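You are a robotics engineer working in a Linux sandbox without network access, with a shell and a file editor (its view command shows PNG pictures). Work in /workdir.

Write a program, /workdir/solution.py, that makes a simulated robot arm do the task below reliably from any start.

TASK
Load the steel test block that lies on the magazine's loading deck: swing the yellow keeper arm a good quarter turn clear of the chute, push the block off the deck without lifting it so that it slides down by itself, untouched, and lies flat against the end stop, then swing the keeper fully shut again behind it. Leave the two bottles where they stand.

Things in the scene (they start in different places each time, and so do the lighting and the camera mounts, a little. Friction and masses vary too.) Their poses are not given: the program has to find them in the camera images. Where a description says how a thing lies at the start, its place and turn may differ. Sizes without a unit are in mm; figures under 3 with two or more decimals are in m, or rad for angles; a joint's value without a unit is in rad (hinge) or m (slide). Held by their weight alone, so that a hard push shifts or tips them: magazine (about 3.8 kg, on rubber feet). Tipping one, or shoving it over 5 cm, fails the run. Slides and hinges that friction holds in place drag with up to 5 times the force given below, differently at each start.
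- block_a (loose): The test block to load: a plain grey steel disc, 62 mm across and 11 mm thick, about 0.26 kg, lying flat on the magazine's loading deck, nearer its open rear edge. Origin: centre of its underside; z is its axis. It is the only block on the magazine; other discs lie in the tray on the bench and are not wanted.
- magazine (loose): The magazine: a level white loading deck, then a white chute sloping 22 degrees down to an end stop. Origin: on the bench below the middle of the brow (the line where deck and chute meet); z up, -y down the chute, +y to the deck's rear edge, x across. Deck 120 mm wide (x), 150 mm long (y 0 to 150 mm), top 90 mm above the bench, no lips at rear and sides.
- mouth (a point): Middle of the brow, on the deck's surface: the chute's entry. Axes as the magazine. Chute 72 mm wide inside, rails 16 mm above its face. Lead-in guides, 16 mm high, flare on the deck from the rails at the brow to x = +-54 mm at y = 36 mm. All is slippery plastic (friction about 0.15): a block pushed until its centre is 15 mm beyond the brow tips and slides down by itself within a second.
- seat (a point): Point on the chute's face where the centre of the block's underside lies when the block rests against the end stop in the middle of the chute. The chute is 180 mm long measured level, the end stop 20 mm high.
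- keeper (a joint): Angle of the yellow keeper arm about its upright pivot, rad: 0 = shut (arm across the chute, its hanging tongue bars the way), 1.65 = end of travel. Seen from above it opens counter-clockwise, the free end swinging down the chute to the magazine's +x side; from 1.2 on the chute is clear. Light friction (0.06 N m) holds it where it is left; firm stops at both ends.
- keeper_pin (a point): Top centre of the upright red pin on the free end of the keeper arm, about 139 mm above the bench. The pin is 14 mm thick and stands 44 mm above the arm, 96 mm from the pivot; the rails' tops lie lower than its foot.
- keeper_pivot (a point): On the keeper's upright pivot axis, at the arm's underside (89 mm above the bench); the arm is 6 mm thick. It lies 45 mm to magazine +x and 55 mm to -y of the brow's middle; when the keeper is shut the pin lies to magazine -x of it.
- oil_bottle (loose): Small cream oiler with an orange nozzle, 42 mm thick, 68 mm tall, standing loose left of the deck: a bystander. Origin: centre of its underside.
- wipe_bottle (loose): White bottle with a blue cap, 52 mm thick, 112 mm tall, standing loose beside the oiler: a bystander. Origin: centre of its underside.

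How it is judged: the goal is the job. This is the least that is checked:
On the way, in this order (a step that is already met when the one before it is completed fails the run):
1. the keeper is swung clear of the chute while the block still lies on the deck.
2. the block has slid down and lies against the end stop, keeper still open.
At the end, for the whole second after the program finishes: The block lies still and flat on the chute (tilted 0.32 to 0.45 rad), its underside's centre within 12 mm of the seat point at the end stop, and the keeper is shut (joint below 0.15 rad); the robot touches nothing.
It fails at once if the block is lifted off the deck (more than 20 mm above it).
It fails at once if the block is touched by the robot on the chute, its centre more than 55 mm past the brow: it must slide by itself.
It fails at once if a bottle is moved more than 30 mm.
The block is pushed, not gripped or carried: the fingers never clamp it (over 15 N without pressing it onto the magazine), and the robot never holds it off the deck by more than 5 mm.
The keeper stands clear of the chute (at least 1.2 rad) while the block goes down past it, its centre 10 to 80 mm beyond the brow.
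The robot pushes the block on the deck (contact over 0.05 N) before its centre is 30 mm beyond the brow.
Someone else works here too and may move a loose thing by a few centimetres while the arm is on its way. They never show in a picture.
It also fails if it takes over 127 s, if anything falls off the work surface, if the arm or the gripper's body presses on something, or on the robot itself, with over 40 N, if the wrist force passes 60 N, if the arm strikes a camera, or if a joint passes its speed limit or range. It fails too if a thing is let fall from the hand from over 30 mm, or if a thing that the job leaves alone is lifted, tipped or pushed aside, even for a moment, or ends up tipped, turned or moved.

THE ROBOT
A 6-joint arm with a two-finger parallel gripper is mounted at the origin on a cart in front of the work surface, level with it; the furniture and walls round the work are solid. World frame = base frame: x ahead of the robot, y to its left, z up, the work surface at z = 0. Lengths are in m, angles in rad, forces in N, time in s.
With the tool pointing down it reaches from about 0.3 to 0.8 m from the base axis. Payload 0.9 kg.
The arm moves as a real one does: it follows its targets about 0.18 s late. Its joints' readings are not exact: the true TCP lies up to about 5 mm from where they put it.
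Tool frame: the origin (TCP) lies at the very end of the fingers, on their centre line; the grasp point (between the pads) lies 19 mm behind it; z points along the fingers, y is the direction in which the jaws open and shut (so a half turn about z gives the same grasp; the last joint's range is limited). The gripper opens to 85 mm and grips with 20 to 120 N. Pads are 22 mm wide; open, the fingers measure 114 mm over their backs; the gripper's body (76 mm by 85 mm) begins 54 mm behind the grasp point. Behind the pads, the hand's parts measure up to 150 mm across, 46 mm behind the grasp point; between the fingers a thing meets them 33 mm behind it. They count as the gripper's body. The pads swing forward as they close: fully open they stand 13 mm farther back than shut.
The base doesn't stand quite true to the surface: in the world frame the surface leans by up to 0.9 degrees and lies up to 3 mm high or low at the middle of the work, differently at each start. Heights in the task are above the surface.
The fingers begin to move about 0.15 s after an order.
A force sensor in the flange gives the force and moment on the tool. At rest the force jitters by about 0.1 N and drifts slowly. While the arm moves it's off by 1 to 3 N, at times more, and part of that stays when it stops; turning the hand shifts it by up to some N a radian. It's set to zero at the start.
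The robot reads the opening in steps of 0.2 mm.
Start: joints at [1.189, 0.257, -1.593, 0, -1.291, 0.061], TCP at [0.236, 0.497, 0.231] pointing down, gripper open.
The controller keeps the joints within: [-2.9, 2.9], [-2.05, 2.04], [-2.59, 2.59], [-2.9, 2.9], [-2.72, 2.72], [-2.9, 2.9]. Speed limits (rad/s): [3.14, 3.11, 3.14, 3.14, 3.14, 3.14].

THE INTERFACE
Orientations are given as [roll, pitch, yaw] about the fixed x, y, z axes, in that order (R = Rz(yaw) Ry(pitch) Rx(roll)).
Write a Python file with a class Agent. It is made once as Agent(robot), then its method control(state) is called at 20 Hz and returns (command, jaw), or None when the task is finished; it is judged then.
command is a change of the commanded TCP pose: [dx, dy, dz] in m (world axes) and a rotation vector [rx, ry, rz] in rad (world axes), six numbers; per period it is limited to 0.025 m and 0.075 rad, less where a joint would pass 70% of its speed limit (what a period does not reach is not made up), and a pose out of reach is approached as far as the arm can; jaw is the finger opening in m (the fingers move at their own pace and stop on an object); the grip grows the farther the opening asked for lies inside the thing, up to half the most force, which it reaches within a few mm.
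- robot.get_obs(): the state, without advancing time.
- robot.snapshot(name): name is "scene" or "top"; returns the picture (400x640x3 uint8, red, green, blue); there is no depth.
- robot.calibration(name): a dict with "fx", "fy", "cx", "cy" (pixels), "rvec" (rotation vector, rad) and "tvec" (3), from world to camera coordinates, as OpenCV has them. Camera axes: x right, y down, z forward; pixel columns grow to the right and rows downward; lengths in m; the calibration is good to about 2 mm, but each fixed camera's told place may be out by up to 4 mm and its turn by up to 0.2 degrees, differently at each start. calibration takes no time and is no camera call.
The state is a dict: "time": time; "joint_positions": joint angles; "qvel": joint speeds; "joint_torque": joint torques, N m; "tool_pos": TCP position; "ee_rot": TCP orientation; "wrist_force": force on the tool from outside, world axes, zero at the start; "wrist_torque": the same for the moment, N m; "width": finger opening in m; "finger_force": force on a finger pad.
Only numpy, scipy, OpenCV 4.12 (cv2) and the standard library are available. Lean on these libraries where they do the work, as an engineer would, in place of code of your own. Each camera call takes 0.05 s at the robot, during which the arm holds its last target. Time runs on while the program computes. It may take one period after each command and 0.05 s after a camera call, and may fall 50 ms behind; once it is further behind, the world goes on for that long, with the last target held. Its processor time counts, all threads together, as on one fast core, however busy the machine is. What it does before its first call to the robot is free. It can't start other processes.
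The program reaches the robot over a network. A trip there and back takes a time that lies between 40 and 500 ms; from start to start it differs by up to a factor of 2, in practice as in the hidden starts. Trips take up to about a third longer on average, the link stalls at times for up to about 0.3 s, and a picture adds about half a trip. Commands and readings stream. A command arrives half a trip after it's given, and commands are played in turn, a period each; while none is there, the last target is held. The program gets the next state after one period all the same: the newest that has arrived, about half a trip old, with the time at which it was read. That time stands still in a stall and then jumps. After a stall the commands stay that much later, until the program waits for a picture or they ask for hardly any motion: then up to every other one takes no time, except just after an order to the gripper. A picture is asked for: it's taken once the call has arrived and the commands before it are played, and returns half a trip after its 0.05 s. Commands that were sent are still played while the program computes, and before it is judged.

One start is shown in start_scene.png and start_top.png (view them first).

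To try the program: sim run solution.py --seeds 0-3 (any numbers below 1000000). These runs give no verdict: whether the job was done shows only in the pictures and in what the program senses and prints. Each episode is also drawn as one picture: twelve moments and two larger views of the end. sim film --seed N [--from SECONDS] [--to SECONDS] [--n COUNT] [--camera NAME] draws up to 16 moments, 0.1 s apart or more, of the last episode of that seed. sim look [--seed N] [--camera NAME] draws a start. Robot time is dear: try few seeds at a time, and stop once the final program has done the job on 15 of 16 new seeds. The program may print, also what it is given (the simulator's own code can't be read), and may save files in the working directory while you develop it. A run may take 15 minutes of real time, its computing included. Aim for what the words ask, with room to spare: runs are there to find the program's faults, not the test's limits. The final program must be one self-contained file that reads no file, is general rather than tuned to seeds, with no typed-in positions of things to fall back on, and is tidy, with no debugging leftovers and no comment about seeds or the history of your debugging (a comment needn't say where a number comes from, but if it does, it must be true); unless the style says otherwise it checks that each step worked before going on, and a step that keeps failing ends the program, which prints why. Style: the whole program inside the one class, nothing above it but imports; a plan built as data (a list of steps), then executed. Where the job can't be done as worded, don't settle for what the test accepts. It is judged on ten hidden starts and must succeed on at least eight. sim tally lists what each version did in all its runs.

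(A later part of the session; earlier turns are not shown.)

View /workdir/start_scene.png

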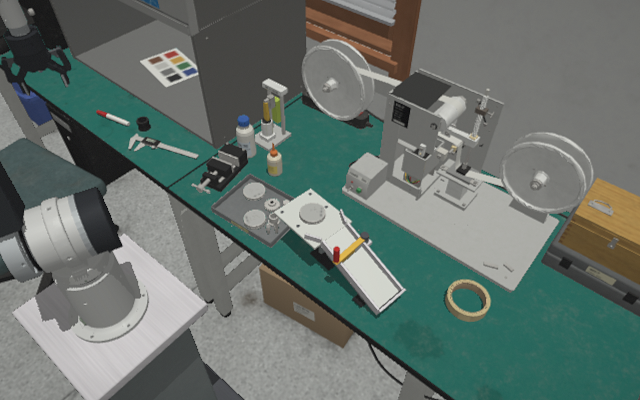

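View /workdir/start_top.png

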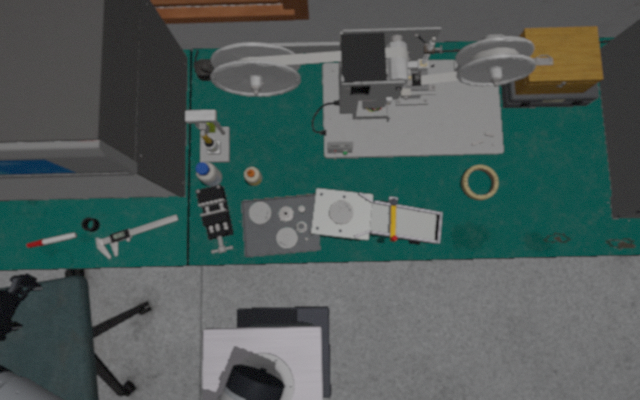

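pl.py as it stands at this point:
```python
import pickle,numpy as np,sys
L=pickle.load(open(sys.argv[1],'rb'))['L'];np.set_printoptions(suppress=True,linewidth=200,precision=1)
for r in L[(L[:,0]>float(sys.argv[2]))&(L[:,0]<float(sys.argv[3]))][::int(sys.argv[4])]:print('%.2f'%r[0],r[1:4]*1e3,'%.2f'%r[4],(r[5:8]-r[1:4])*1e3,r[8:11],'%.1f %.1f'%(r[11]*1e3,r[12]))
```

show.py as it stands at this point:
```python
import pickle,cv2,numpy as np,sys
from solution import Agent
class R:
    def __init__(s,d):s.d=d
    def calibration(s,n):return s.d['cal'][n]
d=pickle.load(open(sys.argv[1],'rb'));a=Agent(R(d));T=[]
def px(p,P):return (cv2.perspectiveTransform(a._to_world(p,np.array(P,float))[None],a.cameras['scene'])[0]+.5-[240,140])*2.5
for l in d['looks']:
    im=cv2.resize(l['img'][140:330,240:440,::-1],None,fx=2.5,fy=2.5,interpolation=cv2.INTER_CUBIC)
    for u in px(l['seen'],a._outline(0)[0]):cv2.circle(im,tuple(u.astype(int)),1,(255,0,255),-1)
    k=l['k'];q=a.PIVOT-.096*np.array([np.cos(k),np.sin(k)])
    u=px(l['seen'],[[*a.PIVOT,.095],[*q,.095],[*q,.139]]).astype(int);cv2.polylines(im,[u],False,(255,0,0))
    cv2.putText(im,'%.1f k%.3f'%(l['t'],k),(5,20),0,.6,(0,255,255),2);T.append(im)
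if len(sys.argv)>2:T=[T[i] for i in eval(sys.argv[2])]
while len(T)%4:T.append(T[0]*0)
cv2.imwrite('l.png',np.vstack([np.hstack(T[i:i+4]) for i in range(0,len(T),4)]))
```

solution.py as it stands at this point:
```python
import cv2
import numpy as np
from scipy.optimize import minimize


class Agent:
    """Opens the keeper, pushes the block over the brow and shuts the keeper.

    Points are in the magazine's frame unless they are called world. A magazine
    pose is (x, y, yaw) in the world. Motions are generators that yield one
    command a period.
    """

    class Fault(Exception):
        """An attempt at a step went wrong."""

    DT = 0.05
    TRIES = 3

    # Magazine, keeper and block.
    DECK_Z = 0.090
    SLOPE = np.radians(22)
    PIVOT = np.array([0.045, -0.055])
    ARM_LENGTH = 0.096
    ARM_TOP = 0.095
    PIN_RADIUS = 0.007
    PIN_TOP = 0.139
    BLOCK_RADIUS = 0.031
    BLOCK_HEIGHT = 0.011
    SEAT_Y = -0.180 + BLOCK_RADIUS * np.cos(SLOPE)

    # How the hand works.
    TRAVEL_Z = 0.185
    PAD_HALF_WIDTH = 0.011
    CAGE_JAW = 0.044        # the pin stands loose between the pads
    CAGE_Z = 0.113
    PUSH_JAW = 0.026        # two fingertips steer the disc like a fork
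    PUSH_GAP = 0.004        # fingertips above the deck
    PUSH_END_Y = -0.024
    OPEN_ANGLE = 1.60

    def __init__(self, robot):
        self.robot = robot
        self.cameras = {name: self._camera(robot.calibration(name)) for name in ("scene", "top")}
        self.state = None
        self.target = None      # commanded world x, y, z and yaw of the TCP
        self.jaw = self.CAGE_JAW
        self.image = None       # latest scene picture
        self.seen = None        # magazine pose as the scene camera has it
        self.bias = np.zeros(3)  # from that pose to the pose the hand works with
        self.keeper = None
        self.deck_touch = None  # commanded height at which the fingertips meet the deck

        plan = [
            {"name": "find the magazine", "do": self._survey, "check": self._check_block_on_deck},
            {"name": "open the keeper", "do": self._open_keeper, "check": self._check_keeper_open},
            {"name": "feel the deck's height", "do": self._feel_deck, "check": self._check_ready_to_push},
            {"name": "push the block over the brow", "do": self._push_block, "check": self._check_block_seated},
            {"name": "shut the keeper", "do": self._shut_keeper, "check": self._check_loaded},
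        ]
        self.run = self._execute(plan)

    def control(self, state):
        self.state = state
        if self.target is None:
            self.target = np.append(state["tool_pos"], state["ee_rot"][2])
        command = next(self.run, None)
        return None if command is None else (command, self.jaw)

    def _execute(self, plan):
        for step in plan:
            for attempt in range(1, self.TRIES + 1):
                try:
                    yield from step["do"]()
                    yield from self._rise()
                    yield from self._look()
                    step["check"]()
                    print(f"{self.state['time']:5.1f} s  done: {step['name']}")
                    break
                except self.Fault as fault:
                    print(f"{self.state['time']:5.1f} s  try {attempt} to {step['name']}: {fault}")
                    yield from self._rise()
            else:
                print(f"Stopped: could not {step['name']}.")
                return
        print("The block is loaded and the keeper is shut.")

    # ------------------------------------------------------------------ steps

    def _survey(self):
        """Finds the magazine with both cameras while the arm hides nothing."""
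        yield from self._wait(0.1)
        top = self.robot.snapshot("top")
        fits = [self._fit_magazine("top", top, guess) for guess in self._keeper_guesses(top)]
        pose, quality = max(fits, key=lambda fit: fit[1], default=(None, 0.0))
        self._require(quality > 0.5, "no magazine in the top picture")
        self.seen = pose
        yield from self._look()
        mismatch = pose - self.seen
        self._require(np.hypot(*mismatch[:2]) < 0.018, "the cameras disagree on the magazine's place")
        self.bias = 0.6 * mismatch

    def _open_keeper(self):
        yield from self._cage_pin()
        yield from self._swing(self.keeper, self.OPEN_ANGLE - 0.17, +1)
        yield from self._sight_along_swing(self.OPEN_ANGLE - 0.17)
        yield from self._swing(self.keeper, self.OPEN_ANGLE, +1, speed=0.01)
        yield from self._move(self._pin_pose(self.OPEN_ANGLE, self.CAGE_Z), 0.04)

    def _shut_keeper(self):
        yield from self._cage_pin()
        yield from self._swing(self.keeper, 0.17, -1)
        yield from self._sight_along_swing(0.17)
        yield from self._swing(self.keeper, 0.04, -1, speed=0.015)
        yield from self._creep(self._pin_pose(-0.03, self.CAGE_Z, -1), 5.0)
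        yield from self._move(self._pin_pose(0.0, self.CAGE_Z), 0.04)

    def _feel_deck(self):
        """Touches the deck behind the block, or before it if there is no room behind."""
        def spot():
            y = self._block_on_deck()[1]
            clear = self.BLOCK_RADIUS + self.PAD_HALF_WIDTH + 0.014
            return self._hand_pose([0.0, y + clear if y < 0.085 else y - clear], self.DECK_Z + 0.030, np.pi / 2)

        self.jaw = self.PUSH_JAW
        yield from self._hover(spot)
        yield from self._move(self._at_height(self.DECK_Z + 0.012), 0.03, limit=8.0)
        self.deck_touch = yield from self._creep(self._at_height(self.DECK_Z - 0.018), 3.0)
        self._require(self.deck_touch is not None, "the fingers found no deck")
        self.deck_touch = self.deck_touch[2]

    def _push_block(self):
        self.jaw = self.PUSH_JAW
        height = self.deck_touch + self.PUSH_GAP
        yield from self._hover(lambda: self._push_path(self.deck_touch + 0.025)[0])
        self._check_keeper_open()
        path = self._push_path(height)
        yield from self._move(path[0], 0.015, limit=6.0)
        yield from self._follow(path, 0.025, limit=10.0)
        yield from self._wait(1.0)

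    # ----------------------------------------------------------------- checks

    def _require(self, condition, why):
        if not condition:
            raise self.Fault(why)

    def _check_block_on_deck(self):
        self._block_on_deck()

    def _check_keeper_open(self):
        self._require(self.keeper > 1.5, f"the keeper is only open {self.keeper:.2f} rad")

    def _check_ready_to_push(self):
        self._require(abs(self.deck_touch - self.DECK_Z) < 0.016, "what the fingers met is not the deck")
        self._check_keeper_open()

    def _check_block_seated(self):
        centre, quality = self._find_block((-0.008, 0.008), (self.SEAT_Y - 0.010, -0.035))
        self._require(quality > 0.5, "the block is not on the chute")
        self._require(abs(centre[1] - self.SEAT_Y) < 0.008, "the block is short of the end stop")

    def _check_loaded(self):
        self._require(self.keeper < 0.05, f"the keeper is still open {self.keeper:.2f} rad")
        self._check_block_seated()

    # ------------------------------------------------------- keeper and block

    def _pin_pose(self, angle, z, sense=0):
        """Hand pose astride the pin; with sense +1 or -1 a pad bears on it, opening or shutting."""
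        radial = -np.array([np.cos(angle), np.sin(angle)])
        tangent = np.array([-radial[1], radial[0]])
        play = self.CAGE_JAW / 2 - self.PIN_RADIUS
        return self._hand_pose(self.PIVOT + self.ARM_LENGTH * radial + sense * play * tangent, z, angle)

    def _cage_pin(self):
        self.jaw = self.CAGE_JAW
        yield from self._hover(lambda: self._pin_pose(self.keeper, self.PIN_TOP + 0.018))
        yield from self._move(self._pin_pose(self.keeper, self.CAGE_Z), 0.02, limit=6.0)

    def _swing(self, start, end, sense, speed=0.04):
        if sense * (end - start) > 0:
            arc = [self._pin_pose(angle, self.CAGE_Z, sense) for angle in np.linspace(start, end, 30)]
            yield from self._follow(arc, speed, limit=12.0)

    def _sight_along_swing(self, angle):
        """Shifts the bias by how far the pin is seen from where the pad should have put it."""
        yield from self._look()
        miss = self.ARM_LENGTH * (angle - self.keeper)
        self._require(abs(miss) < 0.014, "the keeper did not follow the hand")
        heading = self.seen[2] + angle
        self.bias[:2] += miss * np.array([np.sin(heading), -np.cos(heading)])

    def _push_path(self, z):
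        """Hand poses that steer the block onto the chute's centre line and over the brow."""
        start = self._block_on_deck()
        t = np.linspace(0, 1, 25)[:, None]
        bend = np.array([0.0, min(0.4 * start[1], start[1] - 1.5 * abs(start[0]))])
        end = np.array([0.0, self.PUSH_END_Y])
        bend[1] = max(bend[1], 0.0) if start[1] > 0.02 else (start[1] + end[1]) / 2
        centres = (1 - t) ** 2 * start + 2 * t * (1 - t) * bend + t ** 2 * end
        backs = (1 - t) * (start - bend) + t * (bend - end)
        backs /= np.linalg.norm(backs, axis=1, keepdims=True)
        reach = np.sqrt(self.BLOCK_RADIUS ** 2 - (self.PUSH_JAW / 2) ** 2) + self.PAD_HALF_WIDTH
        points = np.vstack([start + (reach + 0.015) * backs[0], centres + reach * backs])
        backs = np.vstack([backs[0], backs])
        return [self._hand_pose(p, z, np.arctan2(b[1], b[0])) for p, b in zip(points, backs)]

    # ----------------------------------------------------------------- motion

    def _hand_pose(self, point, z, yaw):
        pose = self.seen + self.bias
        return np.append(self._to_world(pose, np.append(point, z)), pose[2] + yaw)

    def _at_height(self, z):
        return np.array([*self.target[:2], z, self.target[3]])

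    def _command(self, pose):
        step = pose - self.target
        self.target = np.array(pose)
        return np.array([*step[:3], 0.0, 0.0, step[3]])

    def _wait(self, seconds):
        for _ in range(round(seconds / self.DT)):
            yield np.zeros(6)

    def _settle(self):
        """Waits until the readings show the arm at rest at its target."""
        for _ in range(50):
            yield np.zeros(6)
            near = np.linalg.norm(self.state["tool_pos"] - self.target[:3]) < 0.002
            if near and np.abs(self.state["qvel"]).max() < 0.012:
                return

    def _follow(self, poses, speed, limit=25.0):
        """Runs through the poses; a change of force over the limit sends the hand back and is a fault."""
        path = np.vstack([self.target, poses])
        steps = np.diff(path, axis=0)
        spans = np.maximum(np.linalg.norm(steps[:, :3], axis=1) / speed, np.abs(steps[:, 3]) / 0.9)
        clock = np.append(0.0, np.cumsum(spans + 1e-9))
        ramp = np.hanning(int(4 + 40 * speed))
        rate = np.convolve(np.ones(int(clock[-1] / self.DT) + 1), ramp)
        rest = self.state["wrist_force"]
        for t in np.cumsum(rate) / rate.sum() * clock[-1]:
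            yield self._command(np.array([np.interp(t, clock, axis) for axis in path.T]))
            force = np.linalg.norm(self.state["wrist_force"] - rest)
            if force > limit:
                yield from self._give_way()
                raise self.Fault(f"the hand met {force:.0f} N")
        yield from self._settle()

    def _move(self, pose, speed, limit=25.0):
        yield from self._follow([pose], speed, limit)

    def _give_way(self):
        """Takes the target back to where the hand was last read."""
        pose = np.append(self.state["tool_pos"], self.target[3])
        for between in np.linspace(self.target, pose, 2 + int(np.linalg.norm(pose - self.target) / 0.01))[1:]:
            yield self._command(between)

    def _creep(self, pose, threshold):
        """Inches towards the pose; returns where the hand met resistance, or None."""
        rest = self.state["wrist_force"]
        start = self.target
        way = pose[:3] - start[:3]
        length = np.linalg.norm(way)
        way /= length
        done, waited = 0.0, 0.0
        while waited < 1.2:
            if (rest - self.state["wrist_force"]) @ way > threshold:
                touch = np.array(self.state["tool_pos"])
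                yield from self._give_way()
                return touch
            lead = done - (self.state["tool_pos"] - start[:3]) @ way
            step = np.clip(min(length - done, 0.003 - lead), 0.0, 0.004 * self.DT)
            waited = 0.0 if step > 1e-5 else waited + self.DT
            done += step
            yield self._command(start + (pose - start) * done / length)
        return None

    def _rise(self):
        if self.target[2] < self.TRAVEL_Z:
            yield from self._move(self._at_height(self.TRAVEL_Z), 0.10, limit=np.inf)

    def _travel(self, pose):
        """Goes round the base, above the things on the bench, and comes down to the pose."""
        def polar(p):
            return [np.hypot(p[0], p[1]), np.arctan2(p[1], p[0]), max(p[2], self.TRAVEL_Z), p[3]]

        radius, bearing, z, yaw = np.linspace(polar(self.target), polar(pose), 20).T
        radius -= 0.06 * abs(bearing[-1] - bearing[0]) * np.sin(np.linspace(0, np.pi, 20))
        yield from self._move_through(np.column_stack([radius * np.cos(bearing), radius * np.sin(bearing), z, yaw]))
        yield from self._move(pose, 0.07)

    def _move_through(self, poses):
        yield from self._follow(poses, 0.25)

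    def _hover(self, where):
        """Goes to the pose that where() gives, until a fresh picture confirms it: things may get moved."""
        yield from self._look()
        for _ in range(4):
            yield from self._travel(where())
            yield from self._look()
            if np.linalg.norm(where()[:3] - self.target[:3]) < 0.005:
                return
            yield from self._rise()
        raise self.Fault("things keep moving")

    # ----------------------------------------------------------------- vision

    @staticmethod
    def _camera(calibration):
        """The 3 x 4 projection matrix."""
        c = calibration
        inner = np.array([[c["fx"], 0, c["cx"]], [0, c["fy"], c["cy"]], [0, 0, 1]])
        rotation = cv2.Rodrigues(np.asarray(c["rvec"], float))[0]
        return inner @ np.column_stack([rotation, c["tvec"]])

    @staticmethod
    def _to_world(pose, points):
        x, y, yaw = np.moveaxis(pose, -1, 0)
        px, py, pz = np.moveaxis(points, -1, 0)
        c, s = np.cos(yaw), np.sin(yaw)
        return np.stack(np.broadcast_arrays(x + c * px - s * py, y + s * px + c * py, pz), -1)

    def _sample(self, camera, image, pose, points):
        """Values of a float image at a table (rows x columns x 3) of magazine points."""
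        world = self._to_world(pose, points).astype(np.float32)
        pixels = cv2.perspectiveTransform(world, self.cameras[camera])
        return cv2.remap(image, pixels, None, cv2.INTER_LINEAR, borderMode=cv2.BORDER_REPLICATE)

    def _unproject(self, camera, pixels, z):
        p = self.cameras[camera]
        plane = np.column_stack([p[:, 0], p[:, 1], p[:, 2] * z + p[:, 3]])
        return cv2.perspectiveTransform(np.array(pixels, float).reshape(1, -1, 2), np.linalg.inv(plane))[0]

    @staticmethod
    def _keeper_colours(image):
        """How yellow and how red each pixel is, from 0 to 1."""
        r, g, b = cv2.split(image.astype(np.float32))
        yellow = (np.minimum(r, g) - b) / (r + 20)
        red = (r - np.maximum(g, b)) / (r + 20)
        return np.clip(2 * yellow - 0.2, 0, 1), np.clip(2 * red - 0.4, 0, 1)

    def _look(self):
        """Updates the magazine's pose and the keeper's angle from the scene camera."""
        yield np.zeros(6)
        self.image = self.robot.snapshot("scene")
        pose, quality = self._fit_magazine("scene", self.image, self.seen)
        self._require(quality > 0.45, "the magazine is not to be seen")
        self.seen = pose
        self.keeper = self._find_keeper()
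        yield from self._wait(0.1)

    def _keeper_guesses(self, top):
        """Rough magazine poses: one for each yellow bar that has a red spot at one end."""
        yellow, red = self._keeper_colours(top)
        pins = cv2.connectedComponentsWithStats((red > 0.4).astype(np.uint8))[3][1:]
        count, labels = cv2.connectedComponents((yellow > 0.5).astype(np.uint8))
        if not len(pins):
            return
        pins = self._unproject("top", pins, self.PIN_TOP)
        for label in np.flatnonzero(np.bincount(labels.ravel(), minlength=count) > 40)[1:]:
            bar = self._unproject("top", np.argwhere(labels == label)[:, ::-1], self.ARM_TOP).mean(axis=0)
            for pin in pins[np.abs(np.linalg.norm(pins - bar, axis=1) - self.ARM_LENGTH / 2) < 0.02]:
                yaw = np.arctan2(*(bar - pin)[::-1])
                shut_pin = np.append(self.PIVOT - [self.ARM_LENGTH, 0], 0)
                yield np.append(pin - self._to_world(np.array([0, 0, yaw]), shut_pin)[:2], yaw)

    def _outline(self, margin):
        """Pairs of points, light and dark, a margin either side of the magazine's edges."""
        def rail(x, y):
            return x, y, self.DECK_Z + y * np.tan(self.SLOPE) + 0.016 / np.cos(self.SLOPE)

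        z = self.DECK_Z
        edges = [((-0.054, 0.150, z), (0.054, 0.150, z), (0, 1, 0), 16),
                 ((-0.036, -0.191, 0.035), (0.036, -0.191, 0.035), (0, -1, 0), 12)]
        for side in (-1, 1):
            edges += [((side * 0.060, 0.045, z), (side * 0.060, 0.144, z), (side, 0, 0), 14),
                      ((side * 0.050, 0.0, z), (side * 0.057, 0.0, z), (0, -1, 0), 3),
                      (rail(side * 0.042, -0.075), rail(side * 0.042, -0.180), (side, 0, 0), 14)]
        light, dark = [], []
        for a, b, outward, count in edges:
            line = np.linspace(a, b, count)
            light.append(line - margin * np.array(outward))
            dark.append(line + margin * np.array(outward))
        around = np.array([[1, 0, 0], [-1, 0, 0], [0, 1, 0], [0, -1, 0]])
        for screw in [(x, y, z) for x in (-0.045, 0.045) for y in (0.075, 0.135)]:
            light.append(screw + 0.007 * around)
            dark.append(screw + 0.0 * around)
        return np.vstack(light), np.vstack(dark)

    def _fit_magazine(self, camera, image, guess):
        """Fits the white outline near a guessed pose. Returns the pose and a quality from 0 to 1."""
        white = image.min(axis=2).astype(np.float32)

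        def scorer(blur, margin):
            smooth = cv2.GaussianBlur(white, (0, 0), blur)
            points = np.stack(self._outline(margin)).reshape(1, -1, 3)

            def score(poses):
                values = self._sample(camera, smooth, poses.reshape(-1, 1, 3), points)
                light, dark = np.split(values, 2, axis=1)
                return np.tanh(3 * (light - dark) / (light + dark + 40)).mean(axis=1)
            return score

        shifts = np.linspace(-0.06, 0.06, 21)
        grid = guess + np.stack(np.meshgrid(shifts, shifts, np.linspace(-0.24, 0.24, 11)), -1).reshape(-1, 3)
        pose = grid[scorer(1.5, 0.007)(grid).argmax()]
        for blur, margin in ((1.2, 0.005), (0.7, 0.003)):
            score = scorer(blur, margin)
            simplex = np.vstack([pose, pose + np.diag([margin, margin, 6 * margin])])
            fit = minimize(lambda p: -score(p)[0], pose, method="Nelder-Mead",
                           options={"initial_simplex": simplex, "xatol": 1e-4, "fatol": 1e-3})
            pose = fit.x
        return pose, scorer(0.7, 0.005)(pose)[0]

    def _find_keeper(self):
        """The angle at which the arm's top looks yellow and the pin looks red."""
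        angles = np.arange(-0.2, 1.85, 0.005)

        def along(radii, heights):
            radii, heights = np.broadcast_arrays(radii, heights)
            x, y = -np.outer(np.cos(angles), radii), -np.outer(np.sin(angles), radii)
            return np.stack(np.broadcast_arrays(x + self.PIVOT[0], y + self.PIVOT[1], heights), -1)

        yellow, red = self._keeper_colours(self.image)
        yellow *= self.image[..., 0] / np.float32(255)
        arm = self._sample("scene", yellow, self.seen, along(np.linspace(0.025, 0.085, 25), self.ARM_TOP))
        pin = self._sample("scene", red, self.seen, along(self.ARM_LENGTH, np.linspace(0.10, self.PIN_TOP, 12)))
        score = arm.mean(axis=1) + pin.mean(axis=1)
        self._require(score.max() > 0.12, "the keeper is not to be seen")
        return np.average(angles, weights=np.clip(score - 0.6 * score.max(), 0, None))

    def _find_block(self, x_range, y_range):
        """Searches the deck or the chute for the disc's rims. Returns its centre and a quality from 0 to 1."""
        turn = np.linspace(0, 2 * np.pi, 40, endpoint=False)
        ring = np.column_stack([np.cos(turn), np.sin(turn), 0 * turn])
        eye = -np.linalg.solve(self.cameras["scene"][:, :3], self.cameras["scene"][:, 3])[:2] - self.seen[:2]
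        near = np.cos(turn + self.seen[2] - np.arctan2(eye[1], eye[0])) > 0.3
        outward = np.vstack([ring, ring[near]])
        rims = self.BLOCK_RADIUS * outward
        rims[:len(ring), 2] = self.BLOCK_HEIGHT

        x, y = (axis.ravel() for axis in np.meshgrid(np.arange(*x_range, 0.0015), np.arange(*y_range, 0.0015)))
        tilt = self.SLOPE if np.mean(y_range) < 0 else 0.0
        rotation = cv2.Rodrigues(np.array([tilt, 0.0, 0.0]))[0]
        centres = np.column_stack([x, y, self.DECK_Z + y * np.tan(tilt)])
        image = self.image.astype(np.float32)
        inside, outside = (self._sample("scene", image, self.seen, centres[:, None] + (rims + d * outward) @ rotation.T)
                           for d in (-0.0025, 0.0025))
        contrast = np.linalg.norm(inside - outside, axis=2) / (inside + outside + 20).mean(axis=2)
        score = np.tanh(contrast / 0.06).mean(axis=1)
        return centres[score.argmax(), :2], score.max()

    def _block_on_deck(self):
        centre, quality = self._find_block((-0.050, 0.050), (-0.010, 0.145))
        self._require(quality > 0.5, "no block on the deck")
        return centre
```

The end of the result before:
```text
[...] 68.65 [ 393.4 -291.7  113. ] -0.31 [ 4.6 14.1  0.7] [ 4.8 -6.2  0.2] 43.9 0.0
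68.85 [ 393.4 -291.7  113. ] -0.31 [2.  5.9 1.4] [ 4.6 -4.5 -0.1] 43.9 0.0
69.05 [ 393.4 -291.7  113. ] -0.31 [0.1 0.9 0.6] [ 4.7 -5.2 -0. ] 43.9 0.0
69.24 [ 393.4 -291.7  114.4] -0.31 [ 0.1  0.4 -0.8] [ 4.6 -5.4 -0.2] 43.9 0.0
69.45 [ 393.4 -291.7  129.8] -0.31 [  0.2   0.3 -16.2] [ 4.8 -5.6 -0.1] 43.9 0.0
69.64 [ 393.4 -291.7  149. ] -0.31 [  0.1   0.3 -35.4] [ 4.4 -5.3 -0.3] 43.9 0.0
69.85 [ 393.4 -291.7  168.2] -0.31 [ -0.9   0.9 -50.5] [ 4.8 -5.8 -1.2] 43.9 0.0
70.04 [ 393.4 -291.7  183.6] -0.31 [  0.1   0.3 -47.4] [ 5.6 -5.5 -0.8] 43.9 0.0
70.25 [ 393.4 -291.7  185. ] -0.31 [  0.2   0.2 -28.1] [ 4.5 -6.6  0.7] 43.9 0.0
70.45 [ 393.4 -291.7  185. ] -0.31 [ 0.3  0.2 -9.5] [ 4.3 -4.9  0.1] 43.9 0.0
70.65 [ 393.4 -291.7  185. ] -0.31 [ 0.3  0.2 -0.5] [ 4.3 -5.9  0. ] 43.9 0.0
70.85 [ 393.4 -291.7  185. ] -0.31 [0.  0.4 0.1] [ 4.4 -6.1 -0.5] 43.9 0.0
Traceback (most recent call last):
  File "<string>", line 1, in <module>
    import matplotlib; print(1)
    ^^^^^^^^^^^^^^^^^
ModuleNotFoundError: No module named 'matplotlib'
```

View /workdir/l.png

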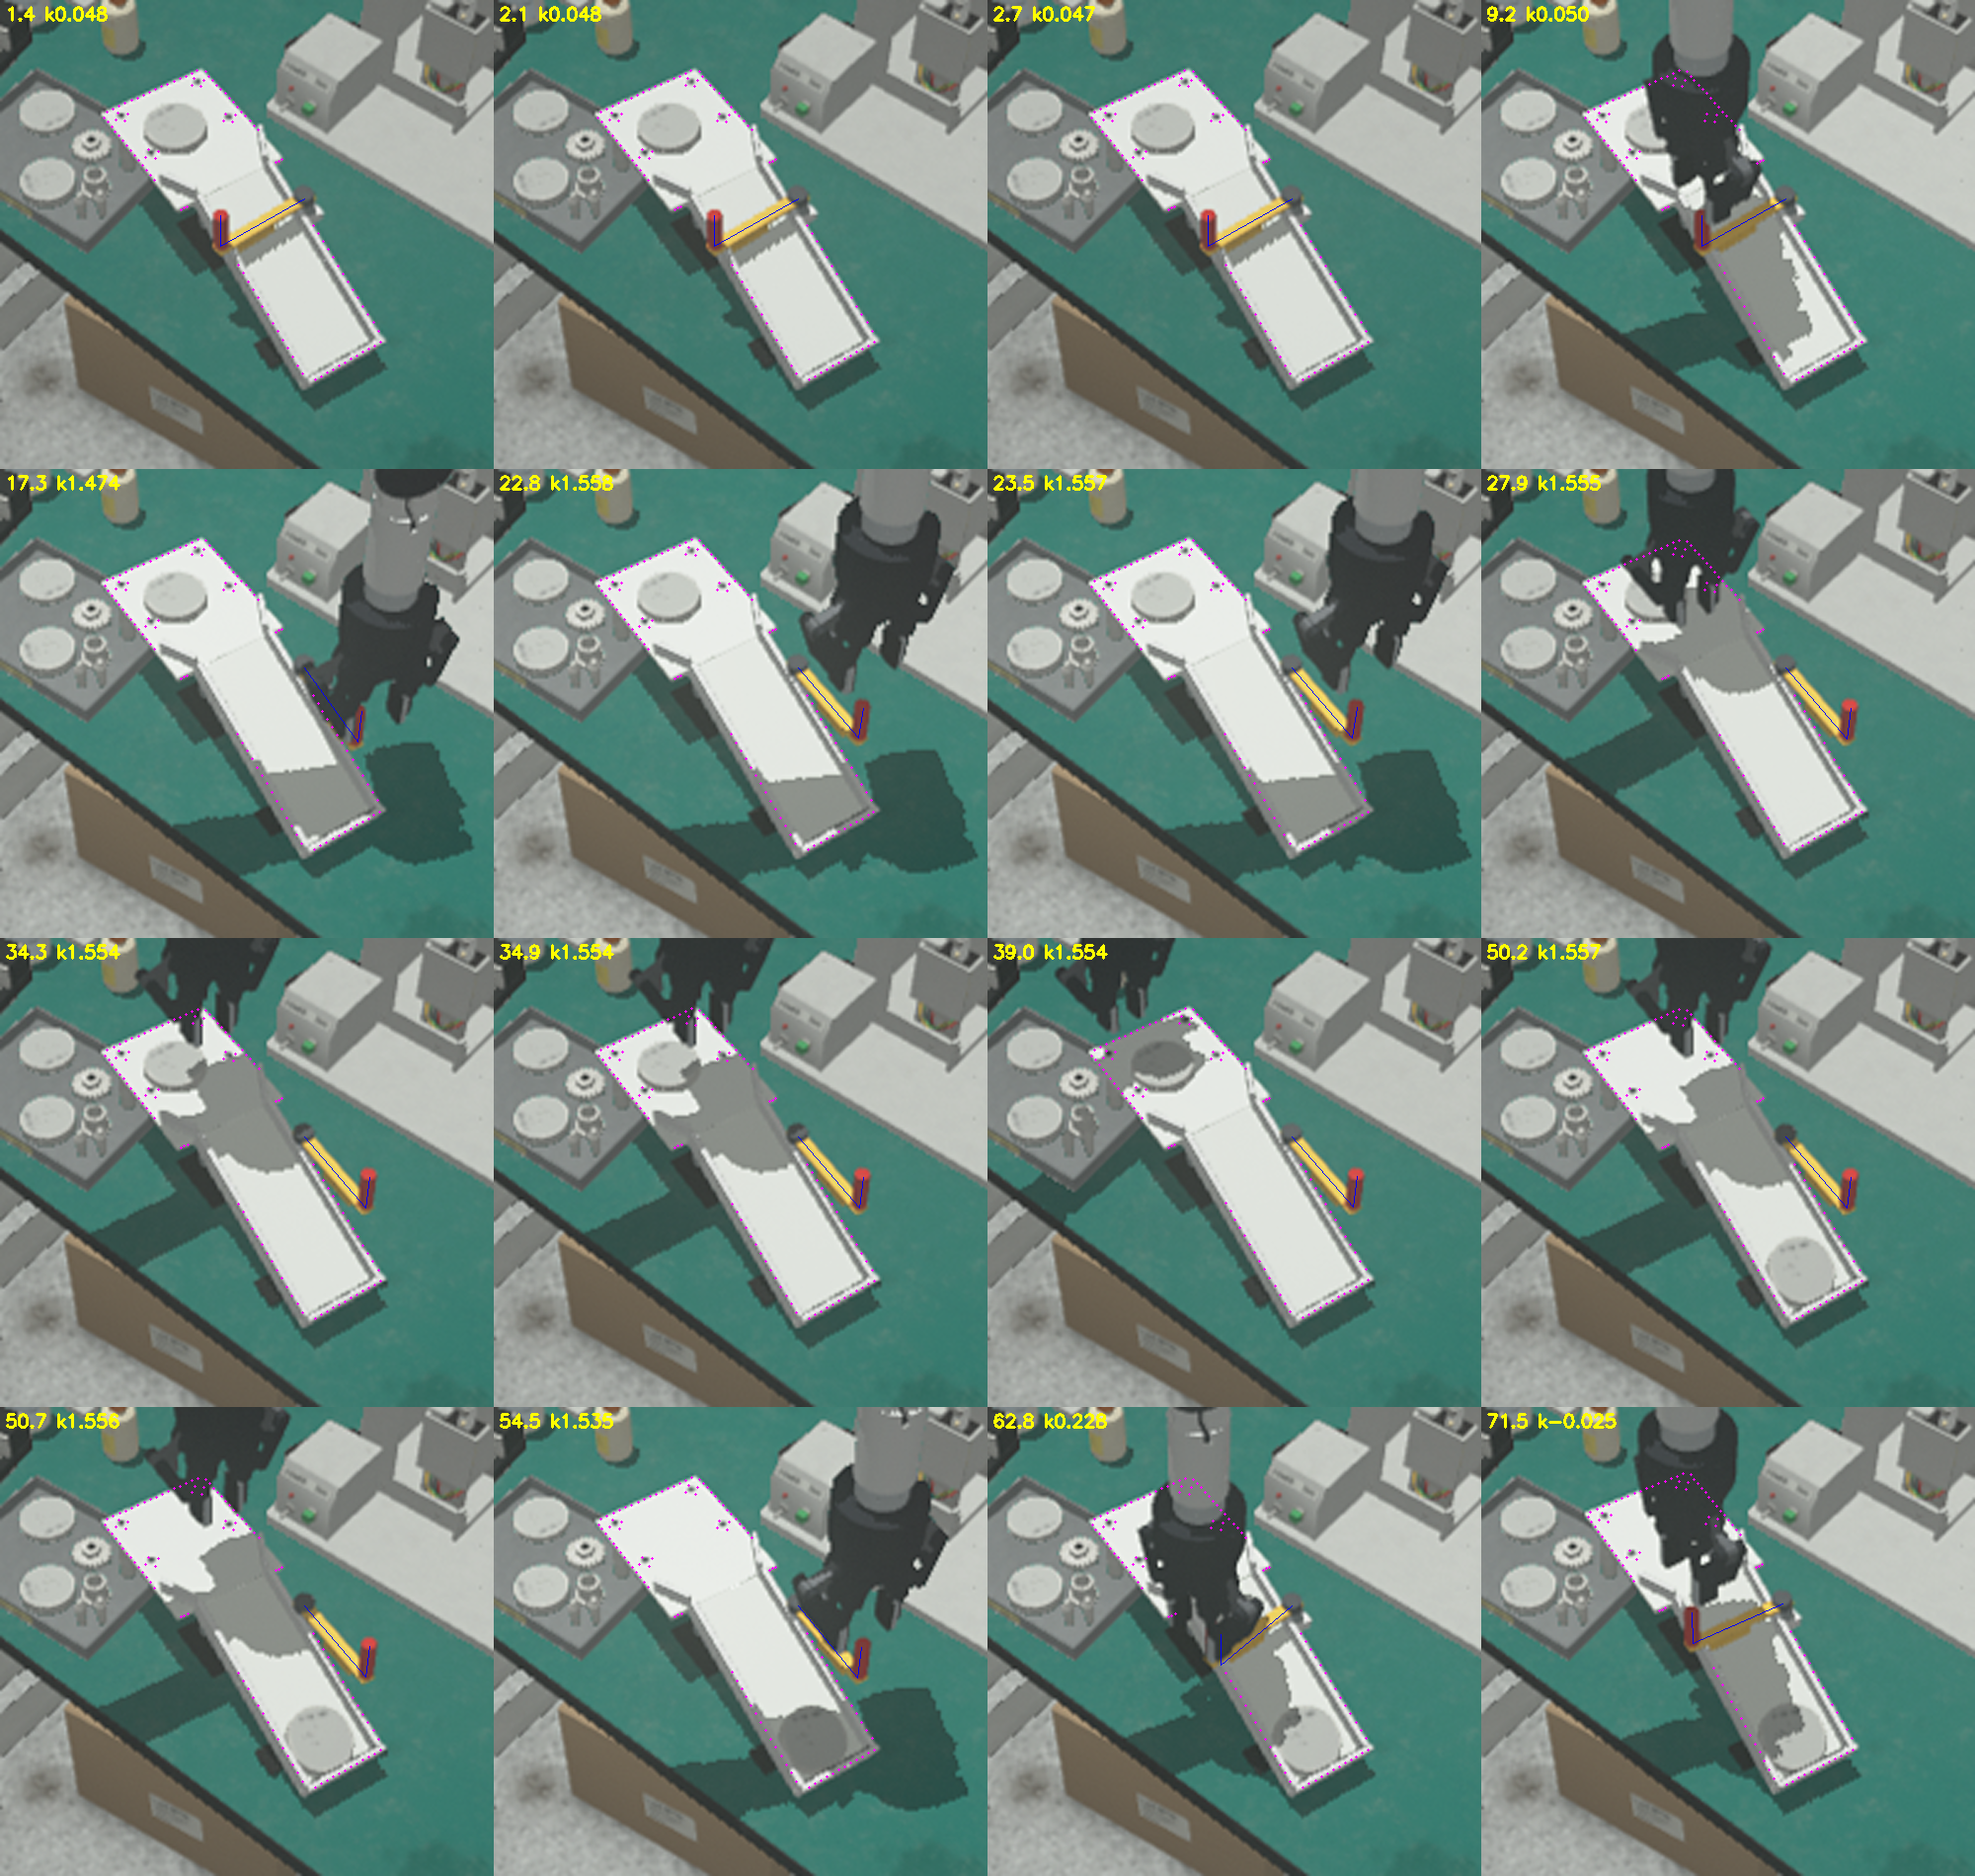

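```bash
cd /workdir; python3 - <<'E'
s=open('solution.py').read()
a=s.index('    def _find_keeper(self)')
s=s[:a]+'''    def _find_keeper(self):
        """The keeper's angle: roughly from its yellow arm, finely from its red pin."""
        angles = np.arange(-0.3, 1.95, 0.005)

        def along(radii, heights):
            radii, heights = np.broadcast_arrays(radii, heights)
            x, y = -np.outer(np.cos(angles), radii), -np.outer(np.sin(angles), radii)
            return np.stack(np.broadcast_arrays(x + self.PIVOT[0], y + self.PIVOT[1], heights), -1)

        yellow, red = self._keeper_colours(self.image)
        arm = self._sample("scene", yellow, self.seen, along(np.linspace(0.025, 0.085, 25), self.ARM_TOP))
        pin = self._sample("scene", red, self.seen, along(self.ARM_LENGTH, np.linspace(0.106, 0.134, 12)))
        arm, pin = arm.mean(axis=1), pin.mean(axis=1)
        pin *= np.abs(angles - angles[(arm + pin).argmax()]) < 0.25
        self._require(pin.max() > 0.3, "the keeper's pin is not to be seen")
        return np.average(angles, weights=np.clip(pin - 0.4 * pin.max(), 0, None))

    def _find_block(self):
        """The centre of the disc's underside, be it on the deck or on the chute."""
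        on_deck = self._match_disc(0.054, (-0.010, 0.146), 0.0)
        on_chute = self._match_disc(0.006, (self.SEAT_Y - 0.010, -0.010), self.SLOPE)
        centre, quality = max(on_deck, on_chute, key=lambda match: match[1])
        self._require(quality > 0.25, "the block is not to be seen")
        return centre

    def _match_disc(self, half_width, y_range, tilt):
        """The place on a face where edges best run along the disc's rims, and a quality from 0 to 1."""
        turn = np.linspace(0, 2 * np.pi, 40, endpoint=False)
        ring = np.column_stack([np.cos(turn), np.sin(turn), 0 * turn])
        camera = self.cameras["scene"]
        eye = -np.linalg.solve(camera[:, :3], camera[:, 3])[:2] - self.seen[:2]
        near = np.cos(turn + self.seen[2] - np.arctan2(eye[1], eye[0])) > 0.3
        outward = np.vstack([ring, ring[near]])
        rims = self.BLOCK_RADIUS * outward
        rims[:len(ring), 2] = self.BLOCK_HEIGHT

        grid = np.meshgrid(np.arange(-half_width, half_width + 1e-4, 0.0015), np.arange(*y_range, 0.0015))
        x, y = (axis.ravel() for axis in grid)
        centres = np.column_stack([x, y, self.DECK_Z + y * np.tan(tilt)])
        rotation = cv2.Rodrigues(np.array([tilt, 0.0, 0.0]))[0]
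        image = np.log(cv2.GaussianBlur(self.image.astype(np.float32), (0, 0), 0.6) + 10)

        def contrast(directions):
            a, b = (self._sample("scene", image, self.seen, centres[:, None] + (rims + d * directions) @ rotation.T)
                    for d in (-0.002, 0.002))
            return np.square(a - b).sum(axis=2)

        across, along = contrast(outward), contrast(np.cross([0, 0, 1], outward))
        score = ((across - 2 * along) / (across + 2 * along + 0.03 ** 2)).mean(axis=1)
        return centres[score.argmax(), :2], score.max()
'''
s=s.replace('''        self.keeper = self._find_keeper()
''','')
open('solution.py','w').write(s)
E
cat > off2.py <<'E'
import pickle,cv2,numpy as np,sys,time
from solution import Agent
class R:
    def __init__(s,d):s.d=d
    def calibration(s,n):return s.d['cal'][n]
for f in sys.argv[1:]:
  d=pickle.load(open(f,'rb'));a=Agent(R(d));print(f)
  for l in d['looks']:
    a.image=l['img'];a.seen=l['seen'];t=time.time()
    try:k=a._find_keeper()
    except a.Fault:k=np.nan
    A=a._match_disc(0.054, (-0.010, 0.146), 0.0);B=a._match_disc(0.006, (a.SEAT_Y - 0.010, -0.010), a.SLOPE)
    print('%5.1f k %.3f  deck %4.0f %4.0f %.2f chute %4.0f %4.0f %.2f  q %.2f'%(l['t'],k,*A[0]*1e3,A[1],*B[0]*1e3,B[1],a._fit_magazine('scene',a.image,a.seen)[1]),round(time.time()-t,2))
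E
python3 off2.py log/*.pkl; python3 pl.py log/47.6279.pkl 10 18 5;python3 pl.py log/47.6279.pkl 42 56 6; python3 show.py log/47.6279.pkl "[0,7,8,9,10,11,12,16]"
```

View /workdir/l.png

```text
log/47.6279.pkl
  1.4 k -0.002  deck    9   96 0.80 chute   -6 -146 0.41  q 0.77 0.49
  2.1 k -0.004  deck    9   96 0.80 chute   -6 -146 0.41  q 0.77 0.27
  2.7 k -0.005  deck    9   96 0.81 chute   -6 -146 0.41  q 0.77 0.29
  9.2 k -0.006  deck  -30  110 0.25 chute   -6 -146 0.40  q 0.64 0.3
 17.4 k 1.432  deck    9   96 0.81 chute   -0 -124 0.53  q 0.72 0.27
 23.1 k 1.553  deck    9   96 0.77 chute   -2 -116 0.40  q 0.71 0.27
 23.7 k 1.551  deck    9   96 0.79 chute   -3 -116 0.39  q 0.71 0.29
 27.9 k 1.551  deck  -30   54 0.28 chute   -6 -154 0.43  q 0.55 0.28
 34.6 k 1.552  deck   12   96 0.36 chute   -6 -154 0.44  q 0.64 0.26
 35.2 k 1.553  deck   12   96 0.35 chute   -6 -154 0.44  q 0.65 0.29
 39.3 k 1.550  deck   12   95 0.74 chute   -6 -154 0.44  q 0.73 0.29
 44.4 k 1.550  deck   12   95 0.75 chute   -6 -154 0.45  q 0.73 0.24
 56.0 k 1.549  deck   -4  105 0.29 chute   -6 -146 0.57  q 0.62 0.28
 56.6 k 1.550  deck   -9  108 0.30 chute   -2 -146 0.57  q 0.62 0.29
 60.3 k 1.551  deck  -30  113 0.29 chute   -2 -146 0.59  q 0.71 0.29
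 68.4 k 0.060  deck   54   80 0.39 chute   -6 -146 0.59  q 0.66 0.29
 75.8 k 0.035  deck  -28  113 0.29 chute   -5 -145 0.57  q 0.61 0.29
log/50.3743.pkl
  1.4 k 0.037  deck   -7   86 0.82 chute   -3 -146 0.32  q 0.72 0.39
  2.1 k 0.037  deck   -7   86 0.82 chute   -3 -146 0.33  q 0.72 0.27
  2.7 k 0.037  deck   -7   86 0.83 chute   -3 -146 0.33  q 0.72 0.27
  9.2 k 0.048  deck   -7   89 0.32 chute   -3 -125 0.25  q 0.46 0.27
 17.3 k 1.474  deck   -7   87 0.79 chute    1 -149 0.43  q 0.65 0.27
 22.8 k 1.558  deck   -7   86 0.80 chute   -5 -157 0.34  q 0.65 0.29
 23.5 k 1.557  deck   -7   86 0.80 chute   -5 -157 0.33  q 0.65 0.27
 27.9 k 1.554  deck  -31   66 0.28 chute   -3 -146 0.32  q 0.49 0.27
 34.3 k 1.553  deck   -9   86 0.63 chute   -3 -146 0.32  q 0.65 0.27
 34.9 k 1.553  deck   -9   86 0.62 chute   -3 -146 0.32  q 0.65 0.28
 39.0 k 1.556  deck   -9   87 0.77 chute   -3 -146 0.33  q 0.66 0.27
 50.2 k 1.557  deck   24   23 0.30 chute   -5 -146 0.61  q 0.62 0.23
 50.7 k 1.556  deck   24   23 0.30 chute   -5 -146 0.62  q 0.62 0.21
 54.5 k 1.557  deck  -30  113 0.27 chute   -3 -149 0.65  q 0.65 0.2
 62.8 k nan  deck   47  108 0.46 chute   -5 -146 0.54  q 0.47 0.2
 71.5 k -0.037  deck  -30  113 0.28 chute   -6 -146 0.61  q 0.48 0.2
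10.04 [ 425.8 -339.1  140.9] -0.27 [ 0.1  0.2 10. ] [-4.4 -0.   0.5] 43.9 0.0
10.29 [ 425.8 -339.1  136. ] -0.27 [ 0.1  0.1 10.1] [-3.9  0.1  0.3] 43.9 0.0
10.54 [ 425.8 -339.   131.1] -0.27 [ 0.1  0.1 10.1] [-4.8  0.5  0.1] 43.9 0.0
10.79 [ 425.8 -339.   126.2] -0.27 [ 0.1  0.1 10.1] [-4.5  0.6  0.7] 43.9 0.0
11.04 [ 425.8 -338.9  121.3] -0.27 [ 0.   0.  10.1] [-4.8  0.3  0.3] 43.9 0.0
11.29 [ 425.8 -338.9  116.4] -0.27 [ 0.   0.  10.1] [-4.5  0.   0.3] 43.9 0.0
11.54 [ 425.7 -338.8  113. ] -0.27 [ 0.  -0.   8.7] [-4.9  0.3  0.5] 43.9 0.0
11.79 [ 425.7 -338.8  113. ] -0.27 [-0.   0.   3.8] [-4.7  0.4 -0.1] 43.9 0.0
12.04 [ 425.7 -338.8  113. ] -0.27 [-0.1  0.1  0.7] [-4.1 -0.1  0.3] 43.9 0.0
12.29 [ 423.7 -346.5  113. ] -0.27 [2.1 7.7 0.6] [-4.4  0.2  0.6] 43.9 0.0
12.54 [ 421.6 -356.1  113. ] -0.24 [ 4.1 17.3  0.4] [-4.8  0.1  0.5] 43.9 0.0
12.79 [ 421.2 -366.   113. ] -0.14 [ 2.6 21.1 -0.8] [-5.2  0.7  0.2] 43.9 0.0
13.04 [ 421.9 -375.9  113. ] -0.03 [-0.1 19.8  0.2] [-4.8  0.8  0.7] 43.9 0.0
13.29 [ 423.6 -385.7  113. ] 0.07 [-2.2 19.9  0.2] [-4.1  2.2  1. ] 43.9 0.5
13.54 [ 426.3 -395.2  113. ] 0.17 [-4.2 19.5  0.2] [-4.5  1.4  0.9] 43.9 0.5
13.79 [ 430.  -404.4  113. ] 0.27 [-6.2 19.   0.2] [-3.7  1.1  0.2] 43.9 0.5
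14.04 [ 434.5 -413.2  113. ] 0.37 [-8.1 18.3  0.1] [-3.8  0.4  1.5] 43.9 0.5
14.29 [ 440.  -421.5  113. ] 0.48 [-9.9 17.4  0.1] [-4.2  1.3  1.3] 43.9 0.5
14.54 [ 446.2 -429.2  113. ] 0.58 [-11.6  16.3   0.1] [-3.5  1.2  0.8] 43.9 0.5
14.79 [ 453.2 -436.2  113. ] 0.68 [-13.2  15.    0.1] [-2.8 -0.2  0.7] 43.9 0.5
15.04 [ 460.9 -442.5  113. ] 0.78 [-14.6  13.6   0. ] [-3.1 -0.   0.5] 43.9 0.5
15.29 [ 469.2 -447.9  113. ] 0.88 [-15.9  12.    0. ] [-3.4  0.4  0.1] 43.9 0.5
15.54 [ 478.  -452.5  113. ] 0.99 [-17.2  10.    0.1] [-2.3  0.4  0.4] 43.9 0.5
15.79 [ 487.2 -456.1  113. ] 1.09 [-19.    7.3  -0. ] [-1.1  1.2 -0.4] 43.9 0.4
16.04 [ 494.8 -458.4  113. ] 1.17 [-18.8   4.   -0.1] [-1.4  0.8 -0.3] 43.9 0.4
16.29 [ 494.8 -458.4  113. ] 1.17 [-9.7  0.2 -0. ] [-1.2  0.7  0.6] 43.9 0.5
16.54 [ 494.8 -458.4  113. ] 1.17 [-2.6 -1.4 -0.2] [-1.6 -0.   0.1] 43.9 0.4
16.79 [ 494.8 -458.4  113. ] 1.17 [-0.4 -0.1  0.5] [-1.4  0.  -0.1] 43.9 0.4
17.51 [ 494.1 -458.5  113. ] 1.17 [0.9 0.3 0.6] [-1.2  0.2  0.4] 43.9 0.4
17.76 [ 496.5 -459.1  113. ] 1.19 [-1.4  0.9  0.6] [-1.1  0.3  0.7] 43.9 0.4
42.02 [ 548.8 -162.5  184.5] 1.11 [0.2 0.3 1.2] [0.1 0.2 0.1] 25.9 0.0
42.32 [ 548.8 -162.5  166.6] 1.11 [ 0.1  0.3 18.9] [0.4 0.1 0.3] 25.9 0.0
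42.62 [ 548.8 -162.5  146.6] 1.11 [ 0.7  0.2 35.4] [-0.2  0.4  0.7] 25.9 0.0
42.92 [ 548.8 -162.5  126.5] 1.11 [ 0.2  0.3 33.8] [-0.1  0.5  0.2] 25.9 0.0
43.22 [ 548.8 -162.5  118.2] 1.11 [ 0.2  0.3 21.7] [-0.6  0.6  0.4] 25.9 0.0
43.52 [ 548.8 -162.5  118.2] 1.11 [-0.1  0.3  3.2] [-0.   0.   0.1] 25.9 0.0
44.36 [ 548.8 -162.5  118.2] 1.11 [0.2 0.3 0.6] [ 0.4 -0.2  0.3] 25.9 0.0
44.71 [ 548.8 -162.5  114.9] 1.11 [0.1 0.3 3.7] [ 0.2 -0.  -0.1] 25.9 0.0
45.01 [ 548.8 -162.4  110.6] 1.11 [0.2 0.3 7.4] [ 0.4 -0.  -0.1] 25.9 0.0
45.31 [ 548.8 -162.4  106.2] 1.11 [0.1 0.3 7.6] [ 0.3 -0.1  0.4] 25.9 0.0
45.61 [ 548.8 -162.4  101.9] 1.11 [0.2 0.3 7.6] [ 0.5 -0.1  0.6] 25.9 0.0
45.91 [ 548.7 -162.4   97.5] 1.11 [0.2 0.3 7.6] [-0.1 -0.2  0.3] 25.9 0.0
46.21 [ 548.7 -162.4   97.2] 1.11 [0.2 0.3 3.7] [-0.2 -0.3  0.1] 25.9 0.0
46.51 [ 548.6 -162.7   97.2] 1.11 [0.2 0.6 0.6] [-0.1 -0.1  0.6] 25.9 0.0
46.81 [ 545.4 -169.1   97.2] 1.11 [3.5 6.9 0.6] [0.1 0.1 0.7] 25.9 0.0
47.11 [ 542.1 -175.7   97.2] 1.11 [ 5.9 13.1 -0. ] [0.5 0.4 0.4] 25.9 0.0
47.41 [ 538.4 -182.2   97.2] 1.12 [ 5.5 11.6 -1.4] [ 0.5 -0.3  0.6] 25.9 0.0
47.71 [ 534.8 -188.6   97.2] 1.14 [ 6. 11. -0.] [ 0.8  0.7 -0.3] 25.9 0.2
48.01 [ 531.2 -195.2   97.2] 1.15 [ 6.  11.   0.5] [1.2 0.8 0.5] 25.9 0.2
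48.31 [ 527.8 -201.8   97.2] 1.16 [ 5.9 11.1  0.5] [ 0.3  0.9 -0. ] 25.9 0.2
48.61 [ 524.4 -208.4   97.2] 1.18 [ 5.7 11.2  0.6] [0.1 0.6 0.4] 25.9 0.2
48.91 [ 521.1 -215.    97.2] 1.19 [ 5.6 11.2  0.6] [1.2 1.  0.9] 25.9 0.3
49.21 [ 517.9 -221.8   97.2] 1.20 [ 5.4 11.3  0.6] [0.7 0.9 0.8] 25.9 0.3
49.51 [ 514.8 -228.5   97.2] 1.21 [ 5.3 11.4  0.5] [0.8 0.5 0.6] 25.9 0.3
49.81 [ 511.8 -235.3   97.2] 1.23 [ 5.1 11.5  0.5] [1.  0.6 1.1] 25.9 0.3
50.11 [ 508.9 -242.1   97.2] 1.24 [ 5.  11.5  0.5] [0.9 1.3 0.8] 25.9 0.3
50.41 [ 506.1 -249.    97.2] 1.25 [ 4.7 11.6  0.5] [0.8 0.9 1.6] 25.9 0.3
50.71 [ 503.3 -255.9   97.2] 1.26 [ 4.3 11.7  0.6] [0.7 1.  0.7] 25.9 0.3
51.01 [ 500.7 -262.9   97.2] 1.27 [ 3.7 11.9  0.6] [0.8 1.7 0.6] 25.9 0.3
51.31 [ 498.1 -269.8   97.2] 1.28 [ 4.8 11.5  1.3] [0.7 1.6 0.3] 25.9 0.3
51.61 [ 495.6 -276.8   97.2] 1.30 [ 4.4 11.6  0.7] [1.  1.6 0.5] 25.9 0.3
51.91 [ 493.2 -283.9   97.2] 1.31 [ 4.1 11.7  0.5] [0.5 0.9 0.1] 25.9 0.0
52.21 [ 492.8 -285.1   97.2] 1.31 [2.  5.9 0.5] [ 0.8  0.8 -0.1] 25.9 0.0
52.51 [ 492.8 -285.1   97.2] 1.31 [0.2 0.5 0.5] [0.1 1.  0.2] 25.9 0.0
52.81 [ 492.8 -285.1   97.2] 1.31 [0.2 0.3 0.6] [0.8 0.9 0.3] 25.9 0.0
53.11 [ 492.8 -285.1   97.2] 1.31 [0.2 0.3 0.6] [1.  1.  0.4] 25.9 0.0
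53.41 [ 492.8 -285.1   97.2] 1.31 [0.2 0.3 0.6] [0.8 0.8 0.3] 25.9 0.0
53.71 [ 492.8 -285.1   98.5] 1.31 [ 0.1  0.2 -0.8] [0.7 1.4 0.6] 25.9 0.0
54.01 [ 492.8 -285.1  124. ] 1.31 [  0.1   0.1 -26.3] [0.6 1.1 0.8] 25.9 0.0
54.31 [ 492.8 -285.1  153.3] 1.31 [ -1.1   0.7 -49.3] [ 0.5  0.3 -0.4] 25.9 0.0
54.61 [ 492.8 -285.1  181.2] 1.31 [  0.2   0.1 -46. ] [ 0.3 -0.1 -0.7] 25.9 0.0
54.91 [ 492.8 -285.1  185. ] 1.31 [  0.1   0.1 -20.5] [ 0.8  0.3 -0.3] 25.9 0.0
55.21 [ 492.8 -285.1  185. ] 1.31 [ 0.3  0.  -0.6] [ 0.1  1.  -0.4] 25.9 0.0
55.98 [ 492.8 -285.1  185. ] 1.31 [0.  0.1 0.6] [ 0.7  1.1 -0.3] 25.9 0.0
```

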